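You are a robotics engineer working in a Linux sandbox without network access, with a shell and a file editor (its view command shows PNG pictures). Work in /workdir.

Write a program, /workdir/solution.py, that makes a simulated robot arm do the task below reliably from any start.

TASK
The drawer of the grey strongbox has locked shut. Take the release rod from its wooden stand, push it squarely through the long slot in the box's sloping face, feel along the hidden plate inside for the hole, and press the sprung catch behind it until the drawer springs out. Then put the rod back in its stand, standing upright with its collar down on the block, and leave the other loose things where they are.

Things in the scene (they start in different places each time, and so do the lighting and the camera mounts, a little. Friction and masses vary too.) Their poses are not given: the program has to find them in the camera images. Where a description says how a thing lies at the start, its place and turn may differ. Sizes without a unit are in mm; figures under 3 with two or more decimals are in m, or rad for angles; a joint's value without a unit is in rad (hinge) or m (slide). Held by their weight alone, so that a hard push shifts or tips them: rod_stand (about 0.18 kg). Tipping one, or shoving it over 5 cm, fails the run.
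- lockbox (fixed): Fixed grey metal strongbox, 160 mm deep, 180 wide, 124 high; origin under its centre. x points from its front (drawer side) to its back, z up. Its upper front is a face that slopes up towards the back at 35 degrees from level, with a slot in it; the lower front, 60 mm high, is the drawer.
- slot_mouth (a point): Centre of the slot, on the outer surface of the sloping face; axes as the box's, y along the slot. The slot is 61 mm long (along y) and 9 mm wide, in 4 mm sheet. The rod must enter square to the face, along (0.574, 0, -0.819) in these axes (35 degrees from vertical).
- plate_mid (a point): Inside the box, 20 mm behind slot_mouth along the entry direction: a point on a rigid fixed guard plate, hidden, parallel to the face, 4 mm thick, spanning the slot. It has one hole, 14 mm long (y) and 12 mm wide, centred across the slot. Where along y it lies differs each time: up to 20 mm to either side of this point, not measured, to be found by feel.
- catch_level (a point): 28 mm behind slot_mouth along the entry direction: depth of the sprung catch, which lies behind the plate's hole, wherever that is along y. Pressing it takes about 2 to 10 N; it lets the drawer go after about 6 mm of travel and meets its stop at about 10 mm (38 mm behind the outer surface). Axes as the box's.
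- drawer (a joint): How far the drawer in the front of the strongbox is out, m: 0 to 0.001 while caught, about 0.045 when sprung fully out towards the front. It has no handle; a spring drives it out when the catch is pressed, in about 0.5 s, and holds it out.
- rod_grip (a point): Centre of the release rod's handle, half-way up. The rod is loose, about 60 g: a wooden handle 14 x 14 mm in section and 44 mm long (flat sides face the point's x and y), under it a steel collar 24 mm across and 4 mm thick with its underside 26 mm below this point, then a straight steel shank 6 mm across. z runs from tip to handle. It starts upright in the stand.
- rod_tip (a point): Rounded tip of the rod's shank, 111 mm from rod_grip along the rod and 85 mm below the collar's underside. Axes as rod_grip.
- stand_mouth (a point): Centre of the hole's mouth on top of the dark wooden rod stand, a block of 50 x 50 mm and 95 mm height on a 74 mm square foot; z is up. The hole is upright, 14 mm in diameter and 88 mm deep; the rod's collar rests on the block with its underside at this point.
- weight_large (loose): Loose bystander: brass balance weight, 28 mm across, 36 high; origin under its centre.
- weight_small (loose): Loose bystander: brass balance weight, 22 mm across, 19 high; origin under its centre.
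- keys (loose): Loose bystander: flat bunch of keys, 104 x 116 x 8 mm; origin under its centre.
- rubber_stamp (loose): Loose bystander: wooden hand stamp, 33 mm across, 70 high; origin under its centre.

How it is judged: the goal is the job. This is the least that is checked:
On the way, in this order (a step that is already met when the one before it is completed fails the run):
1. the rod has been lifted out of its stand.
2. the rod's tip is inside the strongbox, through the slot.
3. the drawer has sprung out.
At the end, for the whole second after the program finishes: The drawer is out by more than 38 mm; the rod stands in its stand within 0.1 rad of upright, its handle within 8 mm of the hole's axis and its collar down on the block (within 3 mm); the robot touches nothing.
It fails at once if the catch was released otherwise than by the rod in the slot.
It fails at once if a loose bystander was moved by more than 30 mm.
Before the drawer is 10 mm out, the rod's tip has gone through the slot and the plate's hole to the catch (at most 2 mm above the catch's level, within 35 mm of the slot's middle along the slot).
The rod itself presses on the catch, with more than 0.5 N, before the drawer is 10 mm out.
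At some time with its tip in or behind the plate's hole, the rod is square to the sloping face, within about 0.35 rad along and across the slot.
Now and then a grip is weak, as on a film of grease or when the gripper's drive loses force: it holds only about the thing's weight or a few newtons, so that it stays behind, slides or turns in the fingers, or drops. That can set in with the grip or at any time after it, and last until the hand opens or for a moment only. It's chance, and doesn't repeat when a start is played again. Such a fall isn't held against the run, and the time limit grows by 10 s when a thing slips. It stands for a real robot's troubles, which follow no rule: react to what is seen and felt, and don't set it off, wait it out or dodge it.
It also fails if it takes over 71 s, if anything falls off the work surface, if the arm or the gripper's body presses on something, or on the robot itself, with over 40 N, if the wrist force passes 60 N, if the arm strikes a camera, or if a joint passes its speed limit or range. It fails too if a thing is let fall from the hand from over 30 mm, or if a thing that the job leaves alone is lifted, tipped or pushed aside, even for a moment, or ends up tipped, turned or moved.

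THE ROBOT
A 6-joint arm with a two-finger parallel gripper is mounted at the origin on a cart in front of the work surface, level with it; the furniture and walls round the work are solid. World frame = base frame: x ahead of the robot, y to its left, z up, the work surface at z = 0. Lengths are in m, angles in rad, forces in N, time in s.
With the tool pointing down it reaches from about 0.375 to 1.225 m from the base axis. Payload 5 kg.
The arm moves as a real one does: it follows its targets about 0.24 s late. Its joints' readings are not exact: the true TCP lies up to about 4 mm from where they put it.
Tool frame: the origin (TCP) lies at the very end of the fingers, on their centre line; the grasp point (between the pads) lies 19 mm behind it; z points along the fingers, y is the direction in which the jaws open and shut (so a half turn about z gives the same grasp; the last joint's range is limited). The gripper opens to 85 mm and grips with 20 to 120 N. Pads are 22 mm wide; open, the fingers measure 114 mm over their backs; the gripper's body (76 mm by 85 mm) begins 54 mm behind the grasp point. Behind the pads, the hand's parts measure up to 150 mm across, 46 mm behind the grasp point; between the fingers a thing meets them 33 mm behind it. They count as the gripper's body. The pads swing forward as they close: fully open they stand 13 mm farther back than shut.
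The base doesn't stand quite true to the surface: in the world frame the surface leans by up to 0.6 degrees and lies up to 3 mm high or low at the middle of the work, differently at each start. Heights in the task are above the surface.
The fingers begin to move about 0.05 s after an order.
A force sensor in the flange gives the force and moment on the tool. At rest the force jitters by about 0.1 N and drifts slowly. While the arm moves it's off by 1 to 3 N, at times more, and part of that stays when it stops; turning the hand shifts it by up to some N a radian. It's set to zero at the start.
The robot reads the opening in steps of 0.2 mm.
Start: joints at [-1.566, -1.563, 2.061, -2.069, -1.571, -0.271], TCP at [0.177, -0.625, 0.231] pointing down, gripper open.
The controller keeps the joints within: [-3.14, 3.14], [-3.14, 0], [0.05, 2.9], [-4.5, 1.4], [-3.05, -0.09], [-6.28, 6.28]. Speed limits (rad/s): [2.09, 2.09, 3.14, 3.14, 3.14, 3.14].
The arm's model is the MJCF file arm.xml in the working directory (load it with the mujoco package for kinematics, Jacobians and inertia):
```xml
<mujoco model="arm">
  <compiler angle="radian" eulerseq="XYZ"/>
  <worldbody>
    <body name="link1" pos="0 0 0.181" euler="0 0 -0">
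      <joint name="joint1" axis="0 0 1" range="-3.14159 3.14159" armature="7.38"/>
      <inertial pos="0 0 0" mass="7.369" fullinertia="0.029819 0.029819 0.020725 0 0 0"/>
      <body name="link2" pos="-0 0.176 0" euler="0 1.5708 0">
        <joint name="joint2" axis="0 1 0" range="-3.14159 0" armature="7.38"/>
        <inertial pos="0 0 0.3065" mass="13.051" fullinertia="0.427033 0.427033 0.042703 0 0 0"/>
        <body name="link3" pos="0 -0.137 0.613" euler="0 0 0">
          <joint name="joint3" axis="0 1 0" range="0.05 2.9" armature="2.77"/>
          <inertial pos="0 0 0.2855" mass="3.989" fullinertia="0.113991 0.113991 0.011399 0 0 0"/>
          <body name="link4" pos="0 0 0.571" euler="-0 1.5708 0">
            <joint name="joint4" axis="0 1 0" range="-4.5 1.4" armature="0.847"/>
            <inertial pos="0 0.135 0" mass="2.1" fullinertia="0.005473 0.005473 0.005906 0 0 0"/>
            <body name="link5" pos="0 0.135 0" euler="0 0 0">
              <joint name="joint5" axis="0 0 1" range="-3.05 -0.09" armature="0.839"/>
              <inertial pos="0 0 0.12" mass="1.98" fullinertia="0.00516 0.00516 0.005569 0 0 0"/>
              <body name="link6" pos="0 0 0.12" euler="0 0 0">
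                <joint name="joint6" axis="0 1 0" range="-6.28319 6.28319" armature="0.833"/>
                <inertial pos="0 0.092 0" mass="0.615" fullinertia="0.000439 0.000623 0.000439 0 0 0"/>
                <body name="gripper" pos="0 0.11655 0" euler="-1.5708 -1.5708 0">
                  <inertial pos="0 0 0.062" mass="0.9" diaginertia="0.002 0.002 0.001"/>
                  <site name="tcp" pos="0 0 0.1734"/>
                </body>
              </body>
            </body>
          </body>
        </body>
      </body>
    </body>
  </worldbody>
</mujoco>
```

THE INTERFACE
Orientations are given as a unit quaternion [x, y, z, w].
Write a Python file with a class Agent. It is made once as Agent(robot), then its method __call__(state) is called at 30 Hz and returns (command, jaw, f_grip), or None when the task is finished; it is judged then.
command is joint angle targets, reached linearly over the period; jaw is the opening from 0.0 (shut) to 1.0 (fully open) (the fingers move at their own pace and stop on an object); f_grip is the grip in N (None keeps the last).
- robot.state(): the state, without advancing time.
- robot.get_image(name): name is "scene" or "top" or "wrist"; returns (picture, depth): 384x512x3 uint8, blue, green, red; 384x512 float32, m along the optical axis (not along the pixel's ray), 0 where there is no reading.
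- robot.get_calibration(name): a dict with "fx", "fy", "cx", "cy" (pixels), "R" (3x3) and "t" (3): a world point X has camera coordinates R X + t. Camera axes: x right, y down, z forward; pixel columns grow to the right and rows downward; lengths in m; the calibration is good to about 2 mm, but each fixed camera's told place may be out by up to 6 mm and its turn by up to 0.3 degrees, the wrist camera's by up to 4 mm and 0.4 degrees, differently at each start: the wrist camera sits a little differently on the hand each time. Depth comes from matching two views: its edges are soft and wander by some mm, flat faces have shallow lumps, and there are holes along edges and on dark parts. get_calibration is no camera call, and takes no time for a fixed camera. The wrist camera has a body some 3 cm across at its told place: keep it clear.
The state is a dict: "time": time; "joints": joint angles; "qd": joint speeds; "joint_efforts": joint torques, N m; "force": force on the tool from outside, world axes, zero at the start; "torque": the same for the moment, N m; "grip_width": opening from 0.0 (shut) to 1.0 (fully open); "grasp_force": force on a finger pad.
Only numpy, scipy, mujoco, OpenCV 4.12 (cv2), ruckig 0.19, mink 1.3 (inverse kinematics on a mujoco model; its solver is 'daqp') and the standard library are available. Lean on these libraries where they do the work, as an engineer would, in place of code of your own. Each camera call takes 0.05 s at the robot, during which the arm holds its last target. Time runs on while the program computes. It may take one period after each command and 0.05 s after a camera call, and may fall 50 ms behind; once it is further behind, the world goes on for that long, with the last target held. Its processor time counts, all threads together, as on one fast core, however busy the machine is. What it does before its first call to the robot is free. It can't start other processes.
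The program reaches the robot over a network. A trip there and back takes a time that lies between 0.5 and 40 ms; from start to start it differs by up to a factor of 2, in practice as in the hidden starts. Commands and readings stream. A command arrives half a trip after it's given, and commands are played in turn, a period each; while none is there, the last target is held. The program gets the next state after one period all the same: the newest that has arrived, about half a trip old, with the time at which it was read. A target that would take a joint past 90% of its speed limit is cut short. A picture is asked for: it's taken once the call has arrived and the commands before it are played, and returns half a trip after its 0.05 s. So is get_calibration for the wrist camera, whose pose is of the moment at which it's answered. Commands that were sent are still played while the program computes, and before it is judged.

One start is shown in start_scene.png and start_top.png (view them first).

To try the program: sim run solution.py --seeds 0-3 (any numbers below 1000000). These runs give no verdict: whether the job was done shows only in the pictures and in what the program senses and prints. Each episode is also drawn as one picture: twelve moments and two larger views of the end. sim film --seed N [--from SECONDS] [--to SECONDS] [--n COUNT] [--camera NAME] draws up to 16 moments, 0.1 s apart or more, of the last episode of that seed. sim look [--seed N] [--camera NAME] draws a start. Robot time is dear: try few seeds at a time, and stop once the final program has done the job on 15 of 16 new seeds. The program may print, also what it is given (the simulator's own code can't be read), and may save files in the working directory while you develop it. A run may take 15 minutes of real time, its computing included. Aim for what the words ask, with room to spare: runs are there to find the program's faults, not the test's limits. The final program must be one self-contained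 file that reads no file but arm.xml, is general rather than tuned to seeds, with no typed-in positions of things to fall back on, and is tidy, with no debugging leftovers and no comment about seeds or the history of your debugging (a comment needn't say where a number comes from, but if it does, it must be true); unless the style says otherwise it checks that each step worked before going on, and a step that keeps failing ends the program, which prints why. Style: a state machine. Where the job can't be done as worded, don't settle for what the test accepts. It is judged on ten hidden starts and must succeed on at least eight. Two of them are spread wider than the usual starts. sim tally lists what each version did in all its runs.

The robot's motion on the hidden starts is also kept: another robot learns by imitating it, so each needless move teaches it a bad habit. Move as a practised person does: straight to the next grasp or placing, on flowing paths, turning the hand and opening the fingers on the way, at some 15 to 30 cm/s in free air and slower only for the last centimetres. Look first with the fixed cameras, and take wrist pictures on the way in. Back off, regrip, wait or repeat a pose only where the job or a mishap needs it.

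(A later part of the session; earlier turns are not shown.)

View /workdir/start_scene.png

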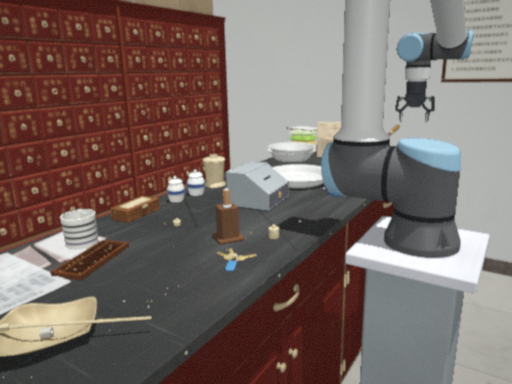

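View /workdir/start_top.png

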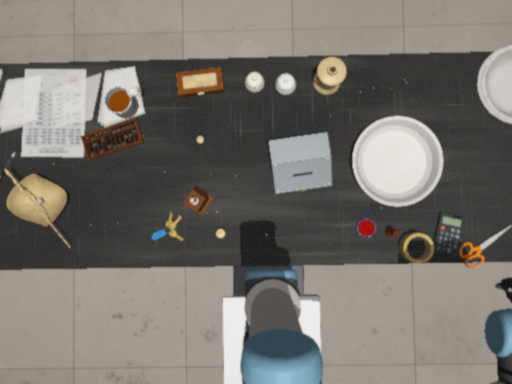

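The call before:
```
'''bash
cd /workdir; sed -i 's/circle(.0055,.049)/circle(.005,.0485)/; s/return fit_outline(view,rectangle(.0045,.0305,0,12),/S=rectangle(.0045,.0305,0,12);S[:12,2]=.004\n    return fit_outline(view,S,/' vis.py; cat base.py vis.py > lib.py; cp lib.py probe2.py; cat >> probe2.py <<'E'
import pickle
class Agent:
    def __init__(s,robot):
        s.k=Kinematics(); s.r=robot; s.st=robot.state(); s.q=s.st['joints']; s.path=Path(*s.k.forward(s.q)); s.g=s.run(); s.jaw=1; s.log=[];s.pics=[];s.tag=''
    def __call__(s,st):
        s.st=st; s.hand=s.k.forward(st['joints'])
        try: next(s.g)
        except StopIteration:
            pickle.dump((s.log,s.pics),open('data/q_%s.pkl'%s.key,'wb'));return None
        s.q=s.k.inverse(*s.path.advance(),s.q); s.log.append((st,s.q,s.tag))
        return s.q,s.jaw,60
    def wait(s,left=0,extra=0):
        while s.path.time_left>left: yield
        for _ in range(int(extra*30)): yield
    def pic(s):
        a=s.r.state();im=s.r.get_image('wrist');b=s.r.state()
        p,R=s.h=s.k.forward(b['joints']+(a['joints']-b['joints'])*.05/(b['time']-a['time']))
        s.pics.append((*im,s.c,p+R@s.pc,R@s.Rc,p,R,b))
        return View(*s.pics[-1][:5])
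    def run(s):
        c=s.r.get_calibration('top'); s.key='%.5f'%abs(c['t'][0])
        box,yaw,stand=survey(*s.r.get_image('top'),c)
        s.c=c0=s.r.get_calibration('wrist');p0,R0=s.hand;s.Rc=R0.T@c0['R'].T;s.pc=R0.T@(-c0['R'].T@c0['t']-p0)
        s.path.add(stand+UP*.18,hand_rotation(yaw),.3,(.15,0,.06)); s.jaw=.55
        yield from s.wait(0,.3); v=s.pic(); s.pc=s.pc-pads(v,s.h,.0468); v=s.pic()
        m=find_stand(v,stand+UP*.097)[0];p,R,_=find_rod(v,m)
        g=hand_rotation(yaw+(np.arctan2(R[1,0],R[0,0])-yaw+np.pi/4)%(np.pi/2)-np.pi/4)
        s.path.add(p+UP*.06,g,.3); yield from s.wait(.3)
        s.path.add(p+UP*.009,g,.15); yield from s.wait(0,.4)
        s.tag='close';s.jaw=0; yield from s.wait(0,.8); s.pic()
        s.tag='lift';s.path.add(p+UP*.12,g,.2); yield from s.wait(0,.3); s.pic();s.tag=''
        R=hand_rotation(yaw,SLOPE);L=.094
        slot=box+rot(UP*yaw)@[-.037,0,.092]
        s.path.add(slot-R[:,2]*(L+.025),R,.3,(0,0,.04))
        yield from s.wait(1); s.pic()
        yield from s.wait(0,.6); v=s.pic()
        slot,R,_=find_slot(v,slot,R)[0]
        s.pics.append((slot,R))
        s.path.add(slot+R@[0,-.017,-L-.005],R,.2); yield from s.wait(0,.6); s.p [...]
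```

View /workdir/a.png

```text
seed 0: ran (21.72 s, 0.1 s of it while the program computed)
  peaks (forces smoothed over 0.04 s; joint_speed as a share of its limit): {'wrist_N': 15.11, 'joint_speed': 0.36}
seed 1: ran (21.98 s, 0.09 s of it while the program computed)
  peaks (forces smoothed over 0.04 s; joint_speed as a share of its limit): {'wrist_N': 20.93, 'joint_speed': 0.62}
seed 2: ran (23.6 s, 0.09 s of it while the program computed)
  peaks (forces smoothed over 0.04 s; joint_speed as a share of its limit): {'wrist_N': 2.4, 'joint_speed': 0.34}
seed 0 drawn, picture: /workdir/pics/film_19_0.png
seed 1 drawn, picture: /workdir/pics/film_19_1.png
seed 2 drawn, picture: /workdir/pics/film_19_2.png
3 run
close 7.275 [-118.55 -441.6    -1.91] [-118.41 -441.59   -2.14] [-2.19  0.12 -1.19] [ 0.01 -0.07 -0.01] 46.8 0.0
close 7.375 [-118.55 -441.6    -1.91] [-118.47 -441.6    -2.02] [-1.79  0.27 -0.98] [ 0.   -0.07 -0.01] 35.9 0.0
close 7.475 [-118.55 -441.6    -1.91] [-118.52 -441.59   -1.95] [-2.11  0.5  -0.97] [ 0.   -0.07 -0.01] 21.0 0.0
close 7.575 [-118.55 -441.6    -1.91] [-118.33 -441.67   -1.98] [-1.17  0.27 -2.78] [ 0.01 -0.09 -0.01] 13.3 58.4
close 7.675 [-118.55 -441.6    -1.91] [-118.34 -441.68   -1.98] [-0.89  0.41 -3.23] [-0.01 -0.1  -0.04] 13.3 58.4
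close 7.775 [-118.55 -441.6    -1.91] [-118.34 -441.68   -1.98] [-0.92  0.38 -3.18] [-0.02 -0.11 -0.03] 13.3 58.4
close 7.875 [-118.55 -441.6    -1.91] [-118.33 -441.68   -1.98] [-1.16  0.22 -2.88] [-0.02 -0.11 -0.03] 13.3 58.4
close 7.975 [-118.55 -441.6    -1.91] [-118.34 -441.68   -1.98] [-1.07  0.59 -3.19] [-0.02 -0.12 -0.03] 13.3 58.4
lift 8.1583 [-118.27 -441.6    -2.31] [-118.34 -441.67   -1.98] [-0.8   0.49 -3.19] [-0.02 -0.11 -0.03] 13.3 58.4
lift 8.2583 [-116.25 -441.63   -5.18] [-118.33 -441.68   -1.99] [-0.63  0.04 -2.38] [ 0.04 -0.05  0.  ] 13.3 58.4
lift 8.3583 [-111.08 -441.71  -12.54] [-118.37 -441.57   -2.27] [-2.52  1.02 -0.5 ] [-0.01 -0.07 -0.02] 13.3 58.3
lift 8.4583 [-102.55 -441.85  -24.7 ] [-117.3  -441.53   -3.92] [-2.88  0.47 -0.3 ] [-0.01 -0.08 -0.02] 13.3 58.3
lift 8.5583 [ -91.72 -442.02  -40.11] [-114.21 -441.54   -8.36] [-3.36  0.57 -0.29] [ 0.01 -0.11 -0.02] 13.3 58.3
lift 8.6583 [ -80.26 -442.2   -56.42] [-108.47 -441.68  -16.43] [-3.89  1.9   0.83] [-0.02 -0.1  -0.03] 13.3 58.3
lift 8.7583 [ -69.62 -442.37  -71.58] [-100.15 -441.93  -27.96] [-2.34  0.1   0.9 ] [-0.01 -0.08 -0.02] 13.3 58.4
lift 8.8583 [ -61.45 -442.5   -83.21] [ -90.22 -442.21  -41.74] [-3.6   0.98  0.12] [-0.01 -0.07 -0.02] 13.3 58.4
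lift 8.9583 [ -56.68 -442.58  -90.  ] [ -79.89 -442.49  -56.17] [-2.75  1.75 -0.52] [-0.02 -0.08 -0.03] 13.3 58.3
lift 9.0583 [ -54.95 -442.6   -92.45] [ -70.61 -442.67  -69.28] [-3.31  1.19 -1.73] [-0.01 -0.11 -0.02] 13.3 58.3
lift 9.1583 [ -54.76 -442.61  -92.73] [ -63.56 -442.75  -79.44] [-2.14  0.17 -0.92] [-0.   -0.08 -0.02] 13.3 58.3
lift 9.2583 [ -54.76 -442.61  -92.73] [ -59.12 -442.75  -85.99] [-2.33  0.72 -1.53] [-0.   -0.08 -0.02] 13.3 58.3
lift 9.3583 [ -54.76 -442.61  -92.73] [ -56.81 -442.69  -89.53] [-2.63 -0.32 -0.01] [ 0.02 -0.06 -0.  ] 13.3 58.3
lift 9.4583 [ -54.76 -442.61  -92.73] [ -55.73 -442.64  -91.24] [-2.99  1.   -0.62] [-0.02 -0.08 -0.03] 13.3 58.3
in 13.8167 [ -0.   -17.    -4.33] [ -0.09 -16.97  -5.02] [-5.27  3.61  0.97] [-0.14 -1.47 -0.05] 13.3 58.4
in 14.0083 [ -0.   -17.    -2.33] [ -0.09 -17.    -4.97] [-5.74  3.46  0.37] [-0.14 -1.48 -0.05] 13.3 58.4
in 14.1083 [ -0.   -17.    -0.33] [ -0.07 -17.    -4.57] [-5.6   3.36  0.12] [-0.13 -1.47 -0.04] 13.3 58.4
in 14.2083 [ -0.   -17.     1.67] [ -0.09 -17.01  -3.44] [-5.33  3.43  0.32] [-0.13 -1.48 -0.05] 13.3 58.4
in 14.3083 [ -0.   -17.     3.67] [ -0.08 -17.01  -1.9 ] [-5.61  3.34  0.32] [-0.13 -1.48 -0.04] 13.3 58.4
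in 14.4083 [ -0.   -17.     5.67] [ -0.07 -17.    -0.12] [-5.05  3.63  0.66] [-0.15 -1.46 -0.04] 13.3 58.4
in 14.5083 [ -0.   -17.     7.67] [ -0.07 -17.01   1.78] [-5.07  3.24  0.  ] [-0.14 -1.46 -0.05] 13.3 58.4
in 14.6083 [ -0.   -17.     9.67] [ -0.07 -17.01   3.74] [-5.23  3.75  0.8 ] [-0.14 -1.46 -0.05] 13.3 58.4
in 14.7083 [ -0.   -17.    11.67] [ -0.08 -17.01   5.72] [-5.77  3.28  0.75] [-0.13 -1.48 -0.04] 13.3 58.4
in 14.8083 [ -0.   -17.    13.67] [ -0.07 -17.     7.71] [-4.8   2.96  0.34] [-0.13 -1.45 -0.04] 13.3 58.4
in 14.9083 [ -0.   -17.    15.67] [ -0.09 -17.01   9.71] [-5.67  3.73  0.91] [-0.14 -1.46 -0.04] 13.3 58.4
in 15.0083 [ -0.   -17.    16.17] [ -0.07 -17.01  11.7 ] [-5.84  3.36  0.3 ] [-0.12 -1.46 -0.04] 13.3 58.4
in 15.1083 [ -0.   -17.    16.67] [ -0.09 -17.    13.56] [-5.5   3.33  0.36] [-0.14 -1.46 -0.04] 13.3 58.4
in 15.2083 [ -0.   -17.    17.17] [ -0.08 -17.    14.87] [-5.4   3.86  0.24] [-0.14 -1.46 -0.04] 13.3 58.4
in 15.3083 [ -0.   -17.    17.67] [ -0.1  -17.02  15.83] [-5.35  3.71  0.74] [-0.15 -1.45 -0.05] 13.3 58.4
in 15.4083 [ -0.   -17.    18.17] [ -0.1  -17.    16.53] [-5.44  3.87  0.64] [-0.14 -1.48 -0.04] 13.3 58.4
in 15.5083 [ -0.   -17.    18.67] [ -0.09 -17.01  17.12] [-5.85  3.84  0.68] [-0.14 -1.48 -0.05] 13.3 58.4
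in 15.6083 [ -0.   -17.    19.17] [ -0.1  -17.02  17.67] [-5.49  3.74  0.86] [-0.14 -1.46 -0.04] 13.3 58.4
in 15.7083 [ -0.   -17.    19.67] [ -0.09 -17.01  18.18] [-4.66  2.65  0.9 ] [-0.12 -1.44 -0.04] 13.3 58.4
in 15.8083 [ -0.   -17.    20.17] [ -0.09 -17.01  18.69] [-5.34  3.44  1.03] [-0.12 -1.46 -0.05] 13.3 58.4
in 15.9083 [ -0.   -17.    20.67] [ -0.09 -17.02  19.2 ] [-6.06  2.58  0.58] [-0.11 -1.48 -0.05] 13.3 58.4
in 16.0083 [ -0.   -17.    21.17] [ -0.09 -17.02  19.7 ] [-5.65  2.64  0.33] [-0.11 -1.47 -0.05] 13.3 58.4
in 16.1083 [ -0.   -17.    21.67] [ -0.09 -17.01  20.2 ] [-5.85  3.07  0.63] [-0.12 -1.48 -0.05] 13.3 58.4
in 16.2083 [ -0.   -17.    22.17] [ -0.1  -17.01  20.7 ] [-5.81  3.28  0.64] [-0.12 -1.48 -0.04] 13.3 58.4
in 16.3083 [ -0.   -17.    22.67] [ -0.08 -17.01  21.2 ] [-5.53  3.74  0.27] [-0.13 -1.47 -0.04] 13.3 58.4
in 16.4083 [ -0.   -17.    23.17] [ -0.07 -17.01  21.69] [-5.81  3.45  0.26] [-0.13 -1.48 -0.05] 13.3 58.4
in 16.5083 [ -0.   -17.    23.67] [ -0.08 -17.02  22.2 ] [-5.55  2.83  0.85] [-0.12 -1.47 -0.04] 13.3 58.4
in 16.6083 [ -0.   -17.    24.17] [ -0.08 -17.01  22.69] [-5.55  2.78  1.15] [-0.12 -1.47 -0.04] 13.3 58.4
in 16.7083 [ -0.   -17.    24.67] [ -0.08 -17.01  23.19] [-5.64  2.65  0.61] [-0.12 -1.48 -0.05] 13.3 58.4
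in 16.8083 [ -0.   -17.    25.17] [ -0.08 -17.01  23.7 ] [-6.21  2.86  0.88] [-0.12 -1.49 -0.05] 13.3 58.4
in 16.9083 [ -0.   -17.    25.67] [ -0.08 -17.02  24.19] [-5.    3.41  1.02] [-0.14 -1.47 -0.04] 13.3 58.4
in 17.0083 [ -0.   -17.    26.17] [ -0.07 -17.    24.69] [-5.05  3.84  0.97] [-0.16 -1.46 -0.04] 13.3 58.4
in 17.1083 [ -0.   -17.    24.87] [ -0.09 -17.01  25.2 ] [-4.97  3.16  0.06] [-0.12 -1.45 -0.04] 13.3 58.4
in 17.2083 [  0.   -17.    24.87] [ -0.1  -17.02  25.4 ] [-5.3   3.23  0.88] [-0.14 -1.46 -0.04] 13.3 58.4
in 17.3083 [ -0.   -17.    24.87] [ -0.09 -16.99  25.21] [-5.67  3.61  0.61] [-0.14 -1.45 -0.04] 13.3 58.4
in 17.4083 [  0.   -17.    24.87] [ -0.08 -16.99  25.05] [-5.15  3.61  1.15] [-0.15 -1.46 -0.04] 13.3 58.4
in 17.5083 [  0.   -17.    24.87] [ -0.08 -17.01  24.97] [-5.28  4.44  1.05] [-0.17 -1.46 -0.04] 13.3 58.4
in 17.6083 [  0.   -17.    24.87] [ -0.08 -17.02  24.92] [-5.88  3.76  0.73] [-0.16 -1.48 -0.03] 13.3 58.4
in 17.7083 [  0.   -17.    25.37] [ -0.08 -17.01  24.91] [-5.86  4.42  1.1 ] [-0.17 -1.48 -0.05] 13.3 58.4
in 17.8083 [ -0.   -17.    25.37] [ -0.08 -17.03  24.99] [-5.87  3.78  1.11] [-0.16 -1.47 -0.05] 13.3 58.4
in 17.9083 [ -0.   -17.    25.37] [ -0.08 -17.04  25.17] [-5.95  3.76  1.13] [-0.15 -1.48 -0.04] 13.3 58.4
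in 18.0083 [ -0.   -17.    25.37] [ -0.09 -17.02  25.28] [-5.29  3.82  0.78] [-0.15 -1.47 -0.04] 13.3 58.4
in 18.1083 [ -0.   -17.    25.37] [ -0.08 -17.02  25.35] [-5.32  3.49  1.04] [-0.14 -1.46 -0.05] 13.3 58.4
in 18.2083 [  0.   -17.    25.37] [ -0.09 -17.02  25.37] [-5.81  3.56  0.85] [-0.14 -1.47 -0.04] 13.3 58.4
in 18.3083 [  0.   -17.    25.87] [ -0.08 -17.01  25.38] [-5.16  3.95  0.67] [-0.14 -1.47 -0.03] 13.3 58.4
in 18.4083 [  0.   -17.    25.87] [ -0.08 -17.01  25.49] [-5.17  3.73  0.92] [-0.15 -1.46 -0.04] 13.3 58.4
in 18.5083 [  0.   -17.    25.87] [ -0.08 -17.01  25.67] [-5.13  3.52  0.5 ] [-0.14 -1.45 -0.04] 13.3 58.4
in 18.6083 [  0.   -17.    25.87] [ -0.11 -17.01  25.79] [-5.16  4.    0.55] [-0.14 -1.45 -0.04] 13.3 58.4
in 18.7083 [ -0.   -17.    25.87] [ -0.09 -17.01  25.85] [-5.14  3.39  0.53] [-0.14 -1.47 -0.04] 13.3 58.4
in 18.8083 [  0.   -17.    25.87] [ -0.09 -17.01  25.87] [-5.    3.5   0.66] [-0.14 -1.46 -0.04] 13.3 58.4
in 18.9083 [  0.   -17.    24.87] [ -0.1  -17.02  25.89] [-5.07  3.58  0.89] [-0.14 -1.46 -0.04] 13.3 58.4
in 19.0083 [ -0.   -17.    24.87] [ -0.09 -16.97  25.69] [-5.73  3.73  1.01] [-0.14 -1.47 -0.04] 13.3 58.4
in 19.1083 [  0.   -17.    24.87] [ -0.08 -16.99  25.34] [-4.81  3.62  0.9 ] [-0.14 -1.45 -0.04] 13.3 58.4
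in 19.2083 [  0.   -17.    24.87] [ -0.08 -17.01  25.11] [-5.45  3.28  1.17] [-0.12 -1.46 -0.04] 13.3 58.4
in 19.3083 [ -0.   -17.    24.87] [ -0.08 -17.02  24.99] [-5.44  3.19  1.13] [-0.13 -1.47 -0.04] 13.3 58.4
in 19.4083 [  0.   -17.    24.87] [ -0.08 -17.01  24.94] [-5.55  3.24  0.82] [-0.14 -1.48 -0.05] 13.3 58.4
slide 19.5917 [ -0.   -15.8   24.99] [ -0.08 -17.01  24.91] [-5.56  3.18  1.12] [-0.12 -1.47 -0.05] 13.3 58.4
slide 19.6917 [ -0.   -14.6   25.11] [ -0.09 -16.9   24.91] [-5.12  3.22  1.03] [-0.12 -1.46 -0.04] 13.3 58.4
slide 19.7917 [ -0.   -13.4   25.23] [ -0.09 -16.37  24.96] [-5.59  3.04  0.65] [-0.12 -1.47 -0.04] 13.3 58.4
slide 19.8917 [ -0.   -12.2   25.35] [ -0.08 -15.51  25.05] [-5.55  3.02  0.75] [-0.12 -1.47 -0.05] 13.3 58.4
slide 19.9917 [ -0.   -11.    25.46] [ -0.09 -14.47  25.16] [-4.85  2.67  0.78] [-0.1  -1.46 -0.05] 13.3 58.4
slide 20.0917 [-0.   -9.8  25.58] [ -0.09 -13.34  25.27] [-5.32  2.27  0.98] [-0.08 -1.46 -0.05] 13.3 58.4
slide 20.1917 [-0.   -8.6  25.69] [ -0.09 -12.19  25.38] [-5.05  2.73  0.86] [-0.1  -1.46 -0.05] 13.3 58.4
slide 20.2917 [-0.   -7.4  25.81] [ -0.12 -11.06  25.5 ] [-5.71  1.2   0.7 ] [ 0.63 -1.56 -0.04] 13.3 58.5
in 13.4667 [ -0. -17.  -3.] [ -0.09 -17.03  -4.97] [ 1.12 -5.3  -1.3 ] [ 0.02 -1.25 -0.1 ] 13.3 58.5
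in 13.5667 [ -0. -17.  -1.] [ -0.08 -17.02  -4.67] [ 0.88 -5.18 -1.26] [ 0.02 -1.26 -0.1 ] 13.3 58.5
in 13.6667 [ -0. -17.   1.] [ -0.05 -17.01  -3.68] [ 1.27 -5.45 -0.83] [ 0.03 -1.26 -0.1 ] 13.3 58.5
in 13.7667 [ -0. -17.   3.] [ -0.06 -17.01  -2.18] [ 0.77 -5.74  0.06] [ 0.03 -1.27 -0.1 ] 13.3 58.5
in 13.8667 [ -0. -17.   5.] [ -0.06 -17.    -0.42] [ 0.72 -6.18 -0.16] [ 0.02 -1.26 -0.1 ] 13.3 58.5
in 13.9667 [ -0. -17.   7.] [ -0.07 -17.01   1.48] [ 0.13 -6.2  -0.94] [ 0.02 -1.26 -0.11] 13.3 58.5
in 14.0667 [ -0. -17.   9.] [ -0.07 -17.01   3.43] [ 0.6  -5.59 -1.52] [ 0.02 -1.26 -0.1 ] 13.3 58.5
in 14.1667 [ -0. -17.  11.] [ -0.07 -17.01   5.4 ] [ 1.43 -5.64 -1.35] [ 0.01 -1.25 -0.1 ] 13.3 58.5
in 14.2667 [ -0. -17.  13.] [ -0.07 -17.     7.39] [ 0.65 -5.6  -1.03] [ 0.02 -1.25 -0.1 ] 13.3 58.5
in 14.3667 [ -0. -17.  15.] [ -0.07 -17.02   9.39] [ 0.04 -5.94 -1.22] [ 0.02 -1.26 -0.1 ] 13.3 58.5
in 14.4667 [ -0. -17.  16.] [ -0.08 -17.01  11.39] [ 0.1  -6.25 -0.63] [ 0.01 -1.27 -0.1 ] 13.3 58.5
in 14.5667 [ -0.  -17.   16.5] [ -0.09 -17.01  13.3 ] [ 0.26 -5.92 -0.88] [ 0.02 -1.27 -0.11] 13.3 58.5
in 14.6667 [ -0. -17.  17.] [ -0.1  -17.03  14.73] [ 0.86 -5.81 -0.84] [ 0.03 -1.26 -0.1 ] 13.3 58.5
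in 14.7667 [ -0.  -17.   17.5] [ -0.1  -17.04  15.71] [ 0.76 -5.75 -0.88] [ 0.02 -1.26 -0.1 ] 13.3 58.5
in 14.8667 [ -0. -17.  18.] [ -0.09 -17.04  16.44] [ 0.38 -6.06 -0.87] [ 0.03 -1.26 -0.1 ] 13.3 58.5
in 14.9667 [ -0.  -17.   18.5] [ -0.1  -17.04  17.05] [ 0.51 -5.9  -1.24] [ 0.01 -1.25 -0.1 ] 13.3 58.5
in 15.0667 [ -0. -17.  19.] [ -0.09 -17.04  17.6 ] [ 0.57 -5.64 -1.16] [ 0.01 -1.26 -0.09] 13.3 58.5
in 15.1667 [ -0.  -17.   19.5] [ -0.09 -17.04  18.12] [ 0.25 -5.32 -1.48] [ 0.02 -1.26 -0.09] 13.3 58.5
in 15.2667 [ -0. -17.  20.] [ -0.09 -17.04  18.63] [ 0.22 -5.96 -0.97] [ 0.02 -1.27 -0.09] 13.3 58.5
in 15.3667 [ -0.  -17.   20.5] [ -0.09 -17.04  19.13] [ 0.76 -5.1  -1.15] [ 0.01 -1.26 -0.09] 13.3 58.5
in 15.4667 [ -0. -17.  21.] [ -0.09 -17.04  19.63] [ 0.62 -5.09 -0.88] [ 0.02 -1.27 -0.09] 13.3 58.5
in 15.5667 [ -0.  -17.   21.5] [ -0.08 -17.03  20.12] [ 0.18 -5.47 -1.03] [ 0.03 -1.27 -0.09] 13.3 58.5
in 15.6667 [ -0.   -17.    20.42] [  0.05 -16.96  20.55] [-0.54 -6.11 -7.7 ] [ 0.3  -1.46 -0.1 ] 13.3 59.2
in 15.7667 [  0.   -17.    20.42] [  0.24 -16.86  20.73] [ -0.54  -7.16 -10.7 ] [ 0.53 -1.6  -0.1 ] 13.3 59.5
in 15.8667 [  0.   -17.    20.42] [  0.18 -16.86  20.62] [-0.86 -6.11 -7.85] [ 0.27 -1.5  -0.1 ] 13.3 59.3
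in 15.9667 [  0.   -17.    20.42] [  0.11 -16.9   20.51] [-0.63 -6.42 -6.01] [ 0.15 -1.43 -0.1 ] 13.3 58.9
in 16.0667 [  0.   -17.    20.42] [  0.08 -16.93  20.44] [-0.73 -6.08 -5.27] [ 0.11 -1.4  -0.09] 13.3 58.8
in 16.1667 [  0.   -17.    20.42] [  0.07 -16.94  20.41] [-0.23 -5.79 -4.79] [ 0.08 -1.36 -0.1 ] 13.3 58.8
in 16.2667 [ -0.   -17.    20.92] [  0.05 -16.95  20.4 ] [-0.62 -5.92 -4.82] [ 0.06 -1.36 -0.1 ] 13.3 58.8
in 16.3667 [  0.   -17.    20.92] [  0.06 -17.    20.46] [-0.64 -5.81 -5.95] [ 0.18 -1.38 -0.09] 13.3 58.8
in 16.4667 [ -0.   -17.    20.92] [  0.14 -16.94  20.59] [-0.55 -6.56 -8.55] [ 0.41 -1.46 -0.09] 13.3 59.2
in 16.5667 [ -0.   -17.    20.92] [  0.2  -16.89  20.68] [ -1.04  -6.88 -10.41] [ 0.5  -1.54 -0.09] 13.3 59.4
in 16.6667 [ -0.   -17.    20.92] [  0.23 -16.88  20.72] [ -0.97  -7.08 -11.11] [ 0.56 -1.58 -0.1 ] 13.3 59.5
in 16.7667 [ -0.   -17.    20.92] [  0.25 -16.87  20.75] [ -1.13  -7.05 -11.9 ] [ 0.58 -1.6  -0.1 ] 13.3 59.6
in 16.8667 [ -0.   -17.    21.42] [  0.26 -16.86  20.75] [ -0.78  -6.94 -11.83] [ 0.59 -1.6  -0.09] 13.3 59.6
in 16.9667 [  0.   -17.    21.42] [  0.3  -16.83  20.8 ] [ -1.07  -7.15 -14.04] [ 0.65 -1.65 -0.1 ] 13.3 59.8
in 17.0667 [  0.   -17.    21.42] [  0.4  -16.78  20.93] [ -1.66  -7.68 -17.25] [ 0.82 -1.78 -0.1 ] 13.3 60.2
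in 17.1667 [  0.   -17.    21.42] [  0.49 -16.72  21.  ] [ -1.72  -7.91 -19.6 ] [ 0.93 -1.86 -0.1 ] 13.3 60.4
in 17.2667 [ -0.   -17.    21.42] [  0.53 -16.71  21.04] [ -1.55  -8.39 -20.28] [ 0.99 -1.92 -0.1 ] 13.3 60.5
in 17.3667 [  0.   -17.    21.42] [  0.55 -16.69  21.06] [ -1.5   -8.18 -20.45] [ 1.03 -1.94 -0.1 ] 13.3 60.6
in 17.4667 [  0.   -17.    20.42] [  0.56 -16.68  21.07] [ -1.7   -8.58 -21.  ] [ 1.04 -1.95 -0.1 ] 13.3 60.6
in 17.5667 [  0.   -17.    20.42] [  0.47 -16.68  20.98] [ -1.23  -7.71 -16.19] [ 0.7  -1.84 -0.1 ] 13.3 60.0
in 17.6667 [  0.   -17.    20.42] [  0.28 -16.81  20.73] [-0.85 -7.09 -9.98] [ 0.39 -1.64 -0.1 ] 13.3 59.3
in 17.7667 [  0.   -17.    20.42] [  0.15 -16.9   20.57] [-0.49 -6.71 -6.79] [ 0.22 -1.49 -0.11] 13.3 59.0
in 17.8667 [ -0.   -17.    20.42] [  0.1  -16.92  20.47] [ 0.5  -6.62 -5.25] [ 0.13 -1.42 -0.11] 13.3 58.9
in 17.9667 [ -0.   -17.    20.42] [  0.08 -16.94  20.42] [ 0.53 -6.64 -4.64] [ 0.09 -1.38 -0.11] 13.3 58.8
slide 18.1333 [ -0.   -16.2   20.44] [  0.05 -16.95  20.4 ] [ 0.27 -6.63 -4.53] [ 0.07 -1.36 -0.11] 13.3 58.8
slide 18.2333 [ -0.   -15.    20.46] [  0.05 -16.89  20.39] [ 0.31 -6.84 -4.66] [ 0.26 -1.34 -0.1 ] 13.3 58.8
slide 18.3333 [ -0.   -13.8   20.48] [  0.03 -16.49  20.42] [ 0.5  -7.1  -4.64] [ 0.5  -1.27 -0.11] 13.3 58.8
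slide 18.4333 [ -0.   -12.6   20.49] [  0.05 -15.68  20.43] [-0.01 -7.22 -4.89] [ 0.51 -1.28 -0.09] 13.3 58.9
slide 18.5333 [ -0.   -11.4   20.49] [  0.06 -14.66  20.44] [ 0.72 -7.32 -5.29] [ 0.49 -1.28 -0.1 ] 13.3 58.9
slide 18.6333 [ -0.  -10.2  20.5] [  0.06 -13.53  20.45] [ 0.97 -7.51 -4.52] [ 0.55 -1.27 -0.1 ] 13.3 58.9
slide 18.7333 [-0.   -9.   20.52] [  0.06 -12.38  20.46] [ 0.49 -6.48 -4.56] [ 0.58 -1.28 -0.1 ] 13.3 58.9
slide 18.8333 [-0.   -7.8  20.54] [  0.07 -11.2   20.47] [ 0.47 -7.56 -5.18] [ 0.59 -1.27 -0.1 ] 13.3 58.9
slide 18.9333 [-0.   -6.6  20.53] [  0.07 -10.01  20.48] [ 0.78 -6.68 -5.71] [ 0.59 -1.27 -0.1 ] 13.3 58.9
slide 19.0333 [-0.   -5.4  20.53] [ 0.07 -8.81 20.49] [ 0.26 -6.76 -5.59] [ 0.58 -1.28 -0.11] 13.3 59.0
slide 19.1333 [-0.   -4.2  20.53] [ 0.07 -7.61 20.5 ] [ 0.57 -7.05 -5.37] [ 0.62 -1.27 -0.1 ] 13.3 59.0
slide 19.2333 [-0.   -3.   20.52] [ 0.08 -6.41 20.49] [ 0.73 -6.78 -5.05] [ 0.58 -1.28 -0.1 ] 13.3 59.0
slide 19.3333 [-0.   -1.8  20.53] [ 0.08 -5.21 20.49] [ 0.76 -7.11 -5.07] [ 0.57 -1.28 -0.1 ] 13.3 59.0
slide 19.4333 [-0.   -0.6  20.58] [ 0.07 -3.99 20.49] [ 0.56 -6.08 -2.7 ] [ 0.13 -1.3  -0.1 ] 13.3 58.7
slide 19.5333 [-0.    0.6  20.67] [-0.   -2.8  20.53] [ 0.53 -5.26 -0.98] [-0.   -1.27 -0.09] 13.3 58.5
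slide 19.6333 [-0.    1.8  20.81] [-0.06 -1.63 20.6 ] [ 0.23 -6.08 -0.52] [ 0.02 -1.28 -0.11] 13.3 58.5
slide 19.7333 [-0.    3.   20.93] [-0.08 -0.44 20.68] [-0.02 -5.93 -0.92] [ 0.03 -1.26 -0.1 ] 13.3 58.5
slide 19.8333 [-0.    4.2  21.08] [-0.09  0.76 20.78] [ 0.18 -5.62 -0.29] [ 0.02 -1.27 -0.09] 13.3 58.5
slide 19.9333 [-0.    5.4  21.23] [-0.08  1.95 20.89] [ 0.48 -5.74 -0.74] [ 0.02 -1.26 -0.09] 13.3 58.5
slide 20.0333 [-0.    6.6  21.37] [-0.08  3.16 21.02] [ 0.4  -5.86 -0.86] [ 0.03 -1.26 -0.1 ] 13.3 58.5
slide 20.1333 [-0.   7.8 21.5] [-0.08  4.36 21.16] [ 0.42 -6.32 -0.68] [ 0.03 -1.27 -0.11] 13.3 58.5
slide 20.2333 [-0.    9.   21.64] [-0.08  5.57 21.29] [ 0.24 -6.47 -0.34] [ 0.03 -1.27 -0.1 ] 13.3 58.5
slide 20.3333 [-0.  10.2 21.8] [-0.08  6.75 21.43] [ 0.13 -6.3   0.06] [ 0.03 -1.27 -0.11] 13.3 58.5
slide 20.4333 [-0.   11.4  21.96] [-0.08  7.96 21.57] [ 0.43 -6.2   0.36] [ 0.02 -1.27 -0.1 ] 13.3 58.5
slide 20.5333 [-0.   12.6  22.08] [-0.08  9.08 21.75] [ 1.39 -7.95 -1.87] [ 0.87 -1.12 -0.1 ] 13.3 58.6
slide 20.6333 [-0.   13.8  22.14] [-0.05 10.12 21.93] [  1.91 -10.67  -4.14] [ 2.14 -0.83 -0.09] 13.3 59.3
in 13.4583 [ -0. -17.  -3.] [  0.   -17.    -5.01] [-0.44 -0.43 -1.31] [-0.01 -1.19 -0.  ] 0.0 0.0
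in 13.5583 [ -0. -17.  -1.] [  0.02 -16.99  -4.77] [-0.53 -0.67 -1.41] [-0.02 -1.18  0.01] 0.0 0.0
in 13.6583 [ -0. -17.   1.] [ -0.01 -16.99  -3.79] [ 0.02 -1.59 -0.78] [-0.02 -1.19  0.  ] 0.0 0.0
in 13.7583 [ -0. -17.   3.] [  0.02 -16.99  -2.35] [-0.33 -0.96 -0.43] [-0.01 -1.17  0.  ] 0.0 0.0
in 13.8583 [ -0. -17.   5.] [  0.03 -17.    -0.62] [-0.1  -0.57 -0.6 ] [-0.01 -1.19 -0.  ] 0.0 0.0
in 13.9583 [ -0. -17.   7.] [  0.01 -16.99   1.27] [-0.59 -1.88 -1.15] [-0.02 -1.18  0.01] 0.0 0.0
in 14.0583 [ -0. -17.   9.] [  0.01 -17.     3.22] [-0.37 -0.94 -0.97] [-0.02 -1.18  0.01] 0.0 0.0
in 14.1583 [ -0. -17.  11.] [  0.02 -16.99   5.19] [ 0.73 -1.32 -1.02] [-0.02 -1.2   0.  ] 0.0 0.0
in 14.2583 [ -0. -17.  13.] [  0.02 -16.99   7.18] [-0.42 -1.24 -1.  ] [-0.02 -1.19  0.  ] 0.0 0.0
in 14.3583 [ -0. -17.  15.] [  0.01 -17.     9.17] [-0.37 -0.92 -1.43] [-0.03 -1.18  0.  ] 0.0 0.0
in 14.4583 [ -0. -17.  16.] [  0.02 -16.99  11.17] [-0.57 -1.59 -1.04] [-0.02 -1.18  0.01] 0.0 0.0
in 14.5583 [ -0.  -17.   16.5] [  0.   -16.99  13.11] [-0.54 -1.5  -1.16] [-0.04 -1.18  0.01] 0.0 0.0
in 14.6583 [ -0. -17.  17.] [  0.02 -16.99  14.54] [ 0.21 -2.1  -1.19] [-0.02 -1.19 -0.02] 0.0 0.0
in 14.7583 [ -0.  -17.   17.5] [ -0.01 -17.    15.59] [-0.75 -1.3  -0.82] [-0.02 -1.2   0.01] 0.0 0.0
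in 14.8583 [ -0. -17.  18.] [ -0.01 -17.    16.34] [-0.95 -1.29 -1.44] [-0.02 -1.19  0.  ] 0.0 0.0
in 14.9583 [ -0.  -17.   18.5] [ -0.   -17.    16.95] [-0.8  -1.26 -1.26] [-0.02 -1.19  0.  ] 0.0 0.0
in 15.0583 [ -0. -17.  19.] [ -0.  -17.   17.5] [-0.87 -1.59 -1.63] [-0.02 -1.18  0.02] 0.0 0.0
in 15.1583 [ -0.  -17.   19.5] [ -0.   -17.    18.03] [-1.24 -1.64 -1.95] [-0.03 -1.18  0.01] 0.0 0.0
in 15.2583 [ -0. -17.  20.] [  0.   -17.    18.53] [-0.92 -1.43 -1.52] [-0.03 -1.18  0.01] 0.0 0.0
in 15.3583 [ -0.  -17.   20.5] [ -0.   -17.01  19.04] [-0.6  -1.72 -1.69] [-0.03 -1.19  0.01] 0.0 0.0
in 15.4583 [ -0. -17.  21.] [  0.   -17.    19.54] [-0.27 -1.63 -1.69] [-0.04 -1.18 -0.  ] 0.0 0.0
in 15.5583 [ -0.  -17.   21.5] [ -0.01 -17.    20.05] [-0.66 -1.4  -2.21] [-0.04 -1.18  0.  ] 0.0 0.0
in 15.6583 [ -0. -17.  22.] [  0.02 -16.99  20.54] [-0.6  -1.53 -1.68] [-0.04 -1.19  0.  ] 0.0 0.0
in 15.7583 [ -0.  -17.   22.5] [  0.01 -17.01  21.04] [-0.61 -1.58 -1.75] [-0.03 -1.18  0.01] 0.0 0.0
in 15.8583 [ -0. -17.  23.] [ -0.   -16.99  21.54] [-0.8  -1.62 -1.89] [-0.03 -1.18  0.  ] 0.0 0.0
in 15.9583 [ -0.  -17.   23.5] [  0.   -17.01  22.05] [-0.28 -1.94 -2.05] [-0.04 -1.19 -0.01] 0.0 0.0
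in 16.0583 [ -0. -17.  24.] [ -0.   -17.    22.54] [-0.33 -1.57 -2.39] [-0.03 -1.18  0.  ] 0.0 0.0
in 16.1583 [ -0.  -17.   24.5] [  0.   -17.    23.04] [-0.53 -1.44 -1.86] [-0.03 -1.18  0.  ] 0.0 0.0
in 16.2583 [ -0. -17.  25.] [  0.   -17.    23.54] [-0.4  -1.19 -0.93] [-0.03 -1.17  0.  ] 0.0 0.0
in 16.3583 [ -0.  -17.   25.5] [ -0.01 -17.    24.05] [-0.34 -1.37 -1.17] [-0.02 -1.18  0.01] 0.0 0.0
in 16.4583 [ -0. -17.  26.] [  0.   -17.    24.54] [-0.73 -1.59 -1.05] [-0.02 -1.18 -0.  ] 0.0 0.0
in 16.5583 [ -0.   -17.    24.88] [ -0.   -17.    25.05] [-0.04 -1.42 -1.29] [-0.03 -1.18  0.01] 0.0 0.0
in 16.6583 [ -0.   -17.    24.88] [ -0.   -17.    25.38] [-0.21 -1.75 -1.01] [-0.03 -1.19  0.01] 0.0 0.0
in 16.7583 [ -0.   -17.    24.88] [  0.   -16.99  25.24] [-0.71 -0.82 -1.2 ] [-0.02 -1.18  0.  ] 0.0 0.0
in 16.8583 [ -0.   -17.    24.88] [ -0.   -16.97  25.07] [-0.87 -0.7  -1.23] [-0.02 -1.18 -0.  ] 0.0 0.0
in 16.9583 [  0.   -17.    24.88] [  0.01 -16.99  24.96] [-0.79 -1.03 -1.33] [-0.01 -1.19  0.01] 0.0 0.0
in 17.0583 [ -0.   -17.    24.88] [ -0.   -17.    24.92] [-0.41 -0.73 -0.85] [-0.01 -1.17  0.01] 0.0 0.0
in 17.1583 [  0.   -17.    25.38] [ -0.   -16.99  24.9 ] [-0.63 -0.86 -1.01] [-0.01 -1.17  0.01] 0.0 0.0
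in 17.2583 [ -0.   -17.    25.38] [  0.   -17.02  24.93] [-0.68 -0.97 -1.2 ] [-0.01 -1.18  0.01] 0.0 0.0
in 17.3583 [  0.   -17.    25.38] [ -0.   -17.03  25.12] [-0.7  -1.   -1.56] [-0.02 -1.18 -0.  ] 0.0 0.0
in 17.4583 [  0.   -17.    25.38] [ -0.01 -17.02  25.25] [-0.78 -1.   -0.69] [-0.   -1.18  0.01] 0.0 0.0
in 17.5583 [ -0.   -17.    25.38] [ -0.01 -17.01  25.31] [-0.57 -1.   -0.98] [-0.01 -1.17  0.01] 0.0 0.0
in 17.6583 [  0.   -17.    25.38] [ -0.   -16.99  25.35] [-0.82 -0.92 -0.6 ] [-0.01 -1.19  0.  ] 0.0 0.0
in 17.7583 [ -0.   -17.    25.88] [  0.01 -16.99  25.36] [-0.23 -1.35 -0.73] [-0.01 -1.18  0.01] 0.0 0.0
in 17.8583 [ -0.   -17.    25.88] [  0.   -16.99  25.43] [-0.81 -0.9  -0.95] [-0.01 -1.18  0.01] 0.0 0.0
in 17.9583 [ -0.   -17.    25.88] [ -0.01 -17.    25.61] [-0.88 -0.83 -0.69] [-0.02 -1.17  0.01] 0.0 0.0
in 18.0583 [ -0.   -17.    25.88] [ -0.   -17.    25.74] [-0.83 -1.14 -0.92] [-0.01 -1.18  0.  ] 0.0 0.0
in 18.1583 [ -0.   -17.    25.88] [ -0.01 -17.01  25.81] [-0.04 -1.16 -0.84] [-0.02 -1.17 -0.  ] 0.0 0.0
in 18.2583 [  0.   -17.    25.88] [  0.01 -17.    25.85] [ 0.03 -1.34 -1.22] [-0.02 -1.19 -0.  ] 0.0 0.0
in 18.3583 [  0.   -17.    24.88] [ -0.   -16.99  25.87] [-0.26 -1.09 -1.45] [-0.01 -1.19  0.01] 0.0 0.0
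in 18.4583 [ -0.   -17.    24.88] [  0.01 -16.96  25.77] [-0.07 -1.21 -1.05] [-0.02 -1.18  0.  ] 0.0 0.0
in 18.5583 [ -0.   -17.    24.88] [ -0.   -16.98  25.4 ] [-0.67 -1.31 -0.9 ] [-0.02 -1.18  0.01] 0.0 0.0
in 18.6583 [ -0.   -17.    24.88] [  0.01 -17.    25.14] [-0.5  -1.45 -0.95] [-0.01 -1.18  0.  ] 0.0 0.0
in 18.7583 [  0.   -17.    24.88] [ -0.01 -17.    25.  ] [-0.87 -1.32 -1.19] [-0.01 -1.18  0.  ] 0.0 0.0
in 18.8583 [  0.   -17.    24.88] [  0.01 -17.    24.93] [-0.33 -1.59 -1.1 ] [-0.02 -1.18  0.  ] 0.0 0.0
slide 19.0417 [ -0.   -16.2   24.96] [  0.   -17.    24.89] [-0.22 -1.34 -0.89] [-0.02 -1.18  0.  ] 0.0 0.0
slide 19.1417 [ -0.   -15.    25.09] [  0.   -16.94  24.88] [-0.55 -1.44 -0.92] [-0.01 -1.18  0.01] 0.0 0.0
slide 19.2417 [ -0.   -13.8   25.21] [  0.01 -16.52  24.93] [-0.22 -1.42 -1.3 ] [-0.01 -1.18  0.  ] 0.0 0.0
slide 19.3417 [ -0.   -12.6   25.33] [  0.   -15.73  25.01] [-0.11 -1.39 -0.74] [-0.01 -1.18  0.01] 0.0 0.0
slide 19.4417 [ -0.   -11.4   25.48] [  0.   -14.73  25.12] [-0.12 -1.52 -0.03] [-0.02 -1.18  0.01] 0.0 0.0
slide 19.5417 [ -0.   -10.2   25.61] [  0.02 -13.62  25.22] [-0.93 -2.01 -0.75] [-0.02 -1.17  0.02] 0.0 0.0
slide 19.6417 [-0.   -9.   25.73] [ -0.01 -12.46  25.36] [-1.04 -1.53 -0.97] [-0.03 -1.17  0.01] 0.0 0.0
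slide 19.7417 [-0.   -7.8  25.86] [ -0.   -11.28  25.49] [-0.58 -1.34 -0.81] [-0.01 -1.19  0.01] 0.0 0.0
slide 19.8417 [-0.   -6.6  25.99] [  0.01 -10.08  25.62] [-0.41 -1.25 -1.01] [-0.02 -1.19  0.01] 0.0 0.0
slide 19.9417 [-0.   -5.4  26.13] [ 0.02 -8.89 25.74] [-0.58 -2.49 -0.36] [-0.01 -1.18 -0.  ] 0.0 0.0
slide 20.0417 [-0.   -4.2  26.27] [ 0.01 -7.68 25.88] [-0.99 -1.64 -0.52] [-0.02 -1.18  0.02] 0.0 0.0
slide 20.1417 [-0.  -3.  26.4] [-0.01 -6.5  26.01] [-0.55 -1.67 -0.67] [-0.01 -1.18  0.01] 0.0 0.0
slide 20.2417 [-0.   -1.8  26.54] [-0.01 -5.29 26.15] [-1.01 -1.66 -0.49] [-0.01 -1.18  0.01] 0.0 0.0
slide 20.3417 [-0.   -0.6  26.67] [ 0.   -4.1  26.28] [-0.57 -1.   -0.55] [-0.01 -1.18  0.02] 0.0 0.0
slide 20.4417 [-0.   0.6 26.8] [ 0.   -2.9  26.41] [-0.28 -1.59 -1.03] [-0.02 -1.18  0.  ] 0.0 0.0
slide 20.5417 [-0.    1.8  26.95] [-0.   -1.7  26.55] [-0.43 -1.34  0.03] [-0.01 -1.19  0.01] 0.0 0.0
slide 20.6417 [-0.    3.   27.08] [ 0.01 -0.5  26.68] [-0.47 -1.64 -0.63] [-0.02 -1.18  0.01] 0.0 0.0
slide 20.7417 [-0.    4.2  27.21] [-0.    0.7  26.82] [-0.75 -1.39 -1.29] [-0.03 -1.18  0.  ] 0.0 0.0
slide 20.8417 [-0.    5.4  27.34] [ 0.01  1.91 26.96] [-0.73 -1.15 -0.82] [-0.02 -1.19  0.01] 0.0 0.0
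slide 20.9417 [-0.    6.6  27.46] [-0.    3.11 27.1 ] [-0.94 -1.6  -1.  ] [-0.02 -1.18  0.  ] 0.0 0.0
slide 21.0417 [-0.    7.8  27.59] [ 0.    4.31 27.22] [-0.72 -2.74 -1.01] [-0.03 -1.19  0.02] 0.0 0.0
slide 21.1417 [-0.    9.   27.72] [-0.    5.5  27.34] [-0.7  -2.05 -0.73] [-0.03 -1.17  0.  ] 0.0 0.0
slide 21.2417 [-0.   10.2  27.83] [ 0.    6.71 27.47] [-1.03 -1.95 -1.12] [-0.03 -1.19  0.01] 0.0 0.0
slide 21.3417 [-0.   11.4  27.95] [ 0.   7.9 27.6] [-0.56 -1.69 -0.89] [-0.02 -1.18  0.01] 0.0 0.0
slide 21.4417 [-0.   12.6  28.09] [ 0.01  9.1  27.72] [-0.68 -1.51 -0.43] [-0.02 -1.18  0.  ] 0.0 0.0
slide 21.5417 [-0.   13.8  28.22] [ 0.01 10.31 27.85] [-0.39 -1.99 -0.84] [-0.03 -1.18  0.  ] 0.0 0.0
slide 21.6417 [-0.   15.   28.35] [ 0.01 11.51 27.97] [-0.2  -1.29 -0.89] [-0.02 -1.18 -0.  ] 0.0 0.0
slide 21.7417 [-0.   16.2  28.47] [ 0.   12.71 28.1 ] [-0.52 -1.6  -1.05] [-0.03 -1.18  0.01] 0.0 0.0
slide 21.8417 [-0.  17.4 28.6] [ 0.   13.9  28.23] [-0.15 -0.97 -0.22] [-0.02 -1.19 -0.  ] 0.0 0.0
slide 21.9417 [-0.   18.6  28.73] [-0.   15.1  28.35] [ 0.1  -0.64 -0.76] [-0.   -1.18 -0.01] 0.0 0.0
slide 22.0417 [-0.   19.8  28.87] [-0.01 16.3  28.49] [-0.74 -0.96 -0.28] [-0.02 -1.19  0.  ] 0.0 0.0
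slide 22.1417 [-0. 21. 29.] [ 0.01 17.51 28.61] [-0.48 -1.8  -1.17] [-0.03 -1.18 -0.  ] 0.0 0.0
slide 22.2417 [-0.   22.2  29.13] [ 0.01 18.7  28.75] [-0.03 -1.77 -0.58] [-0.03 -1.19 -0.  ] 0.0 0.0
```

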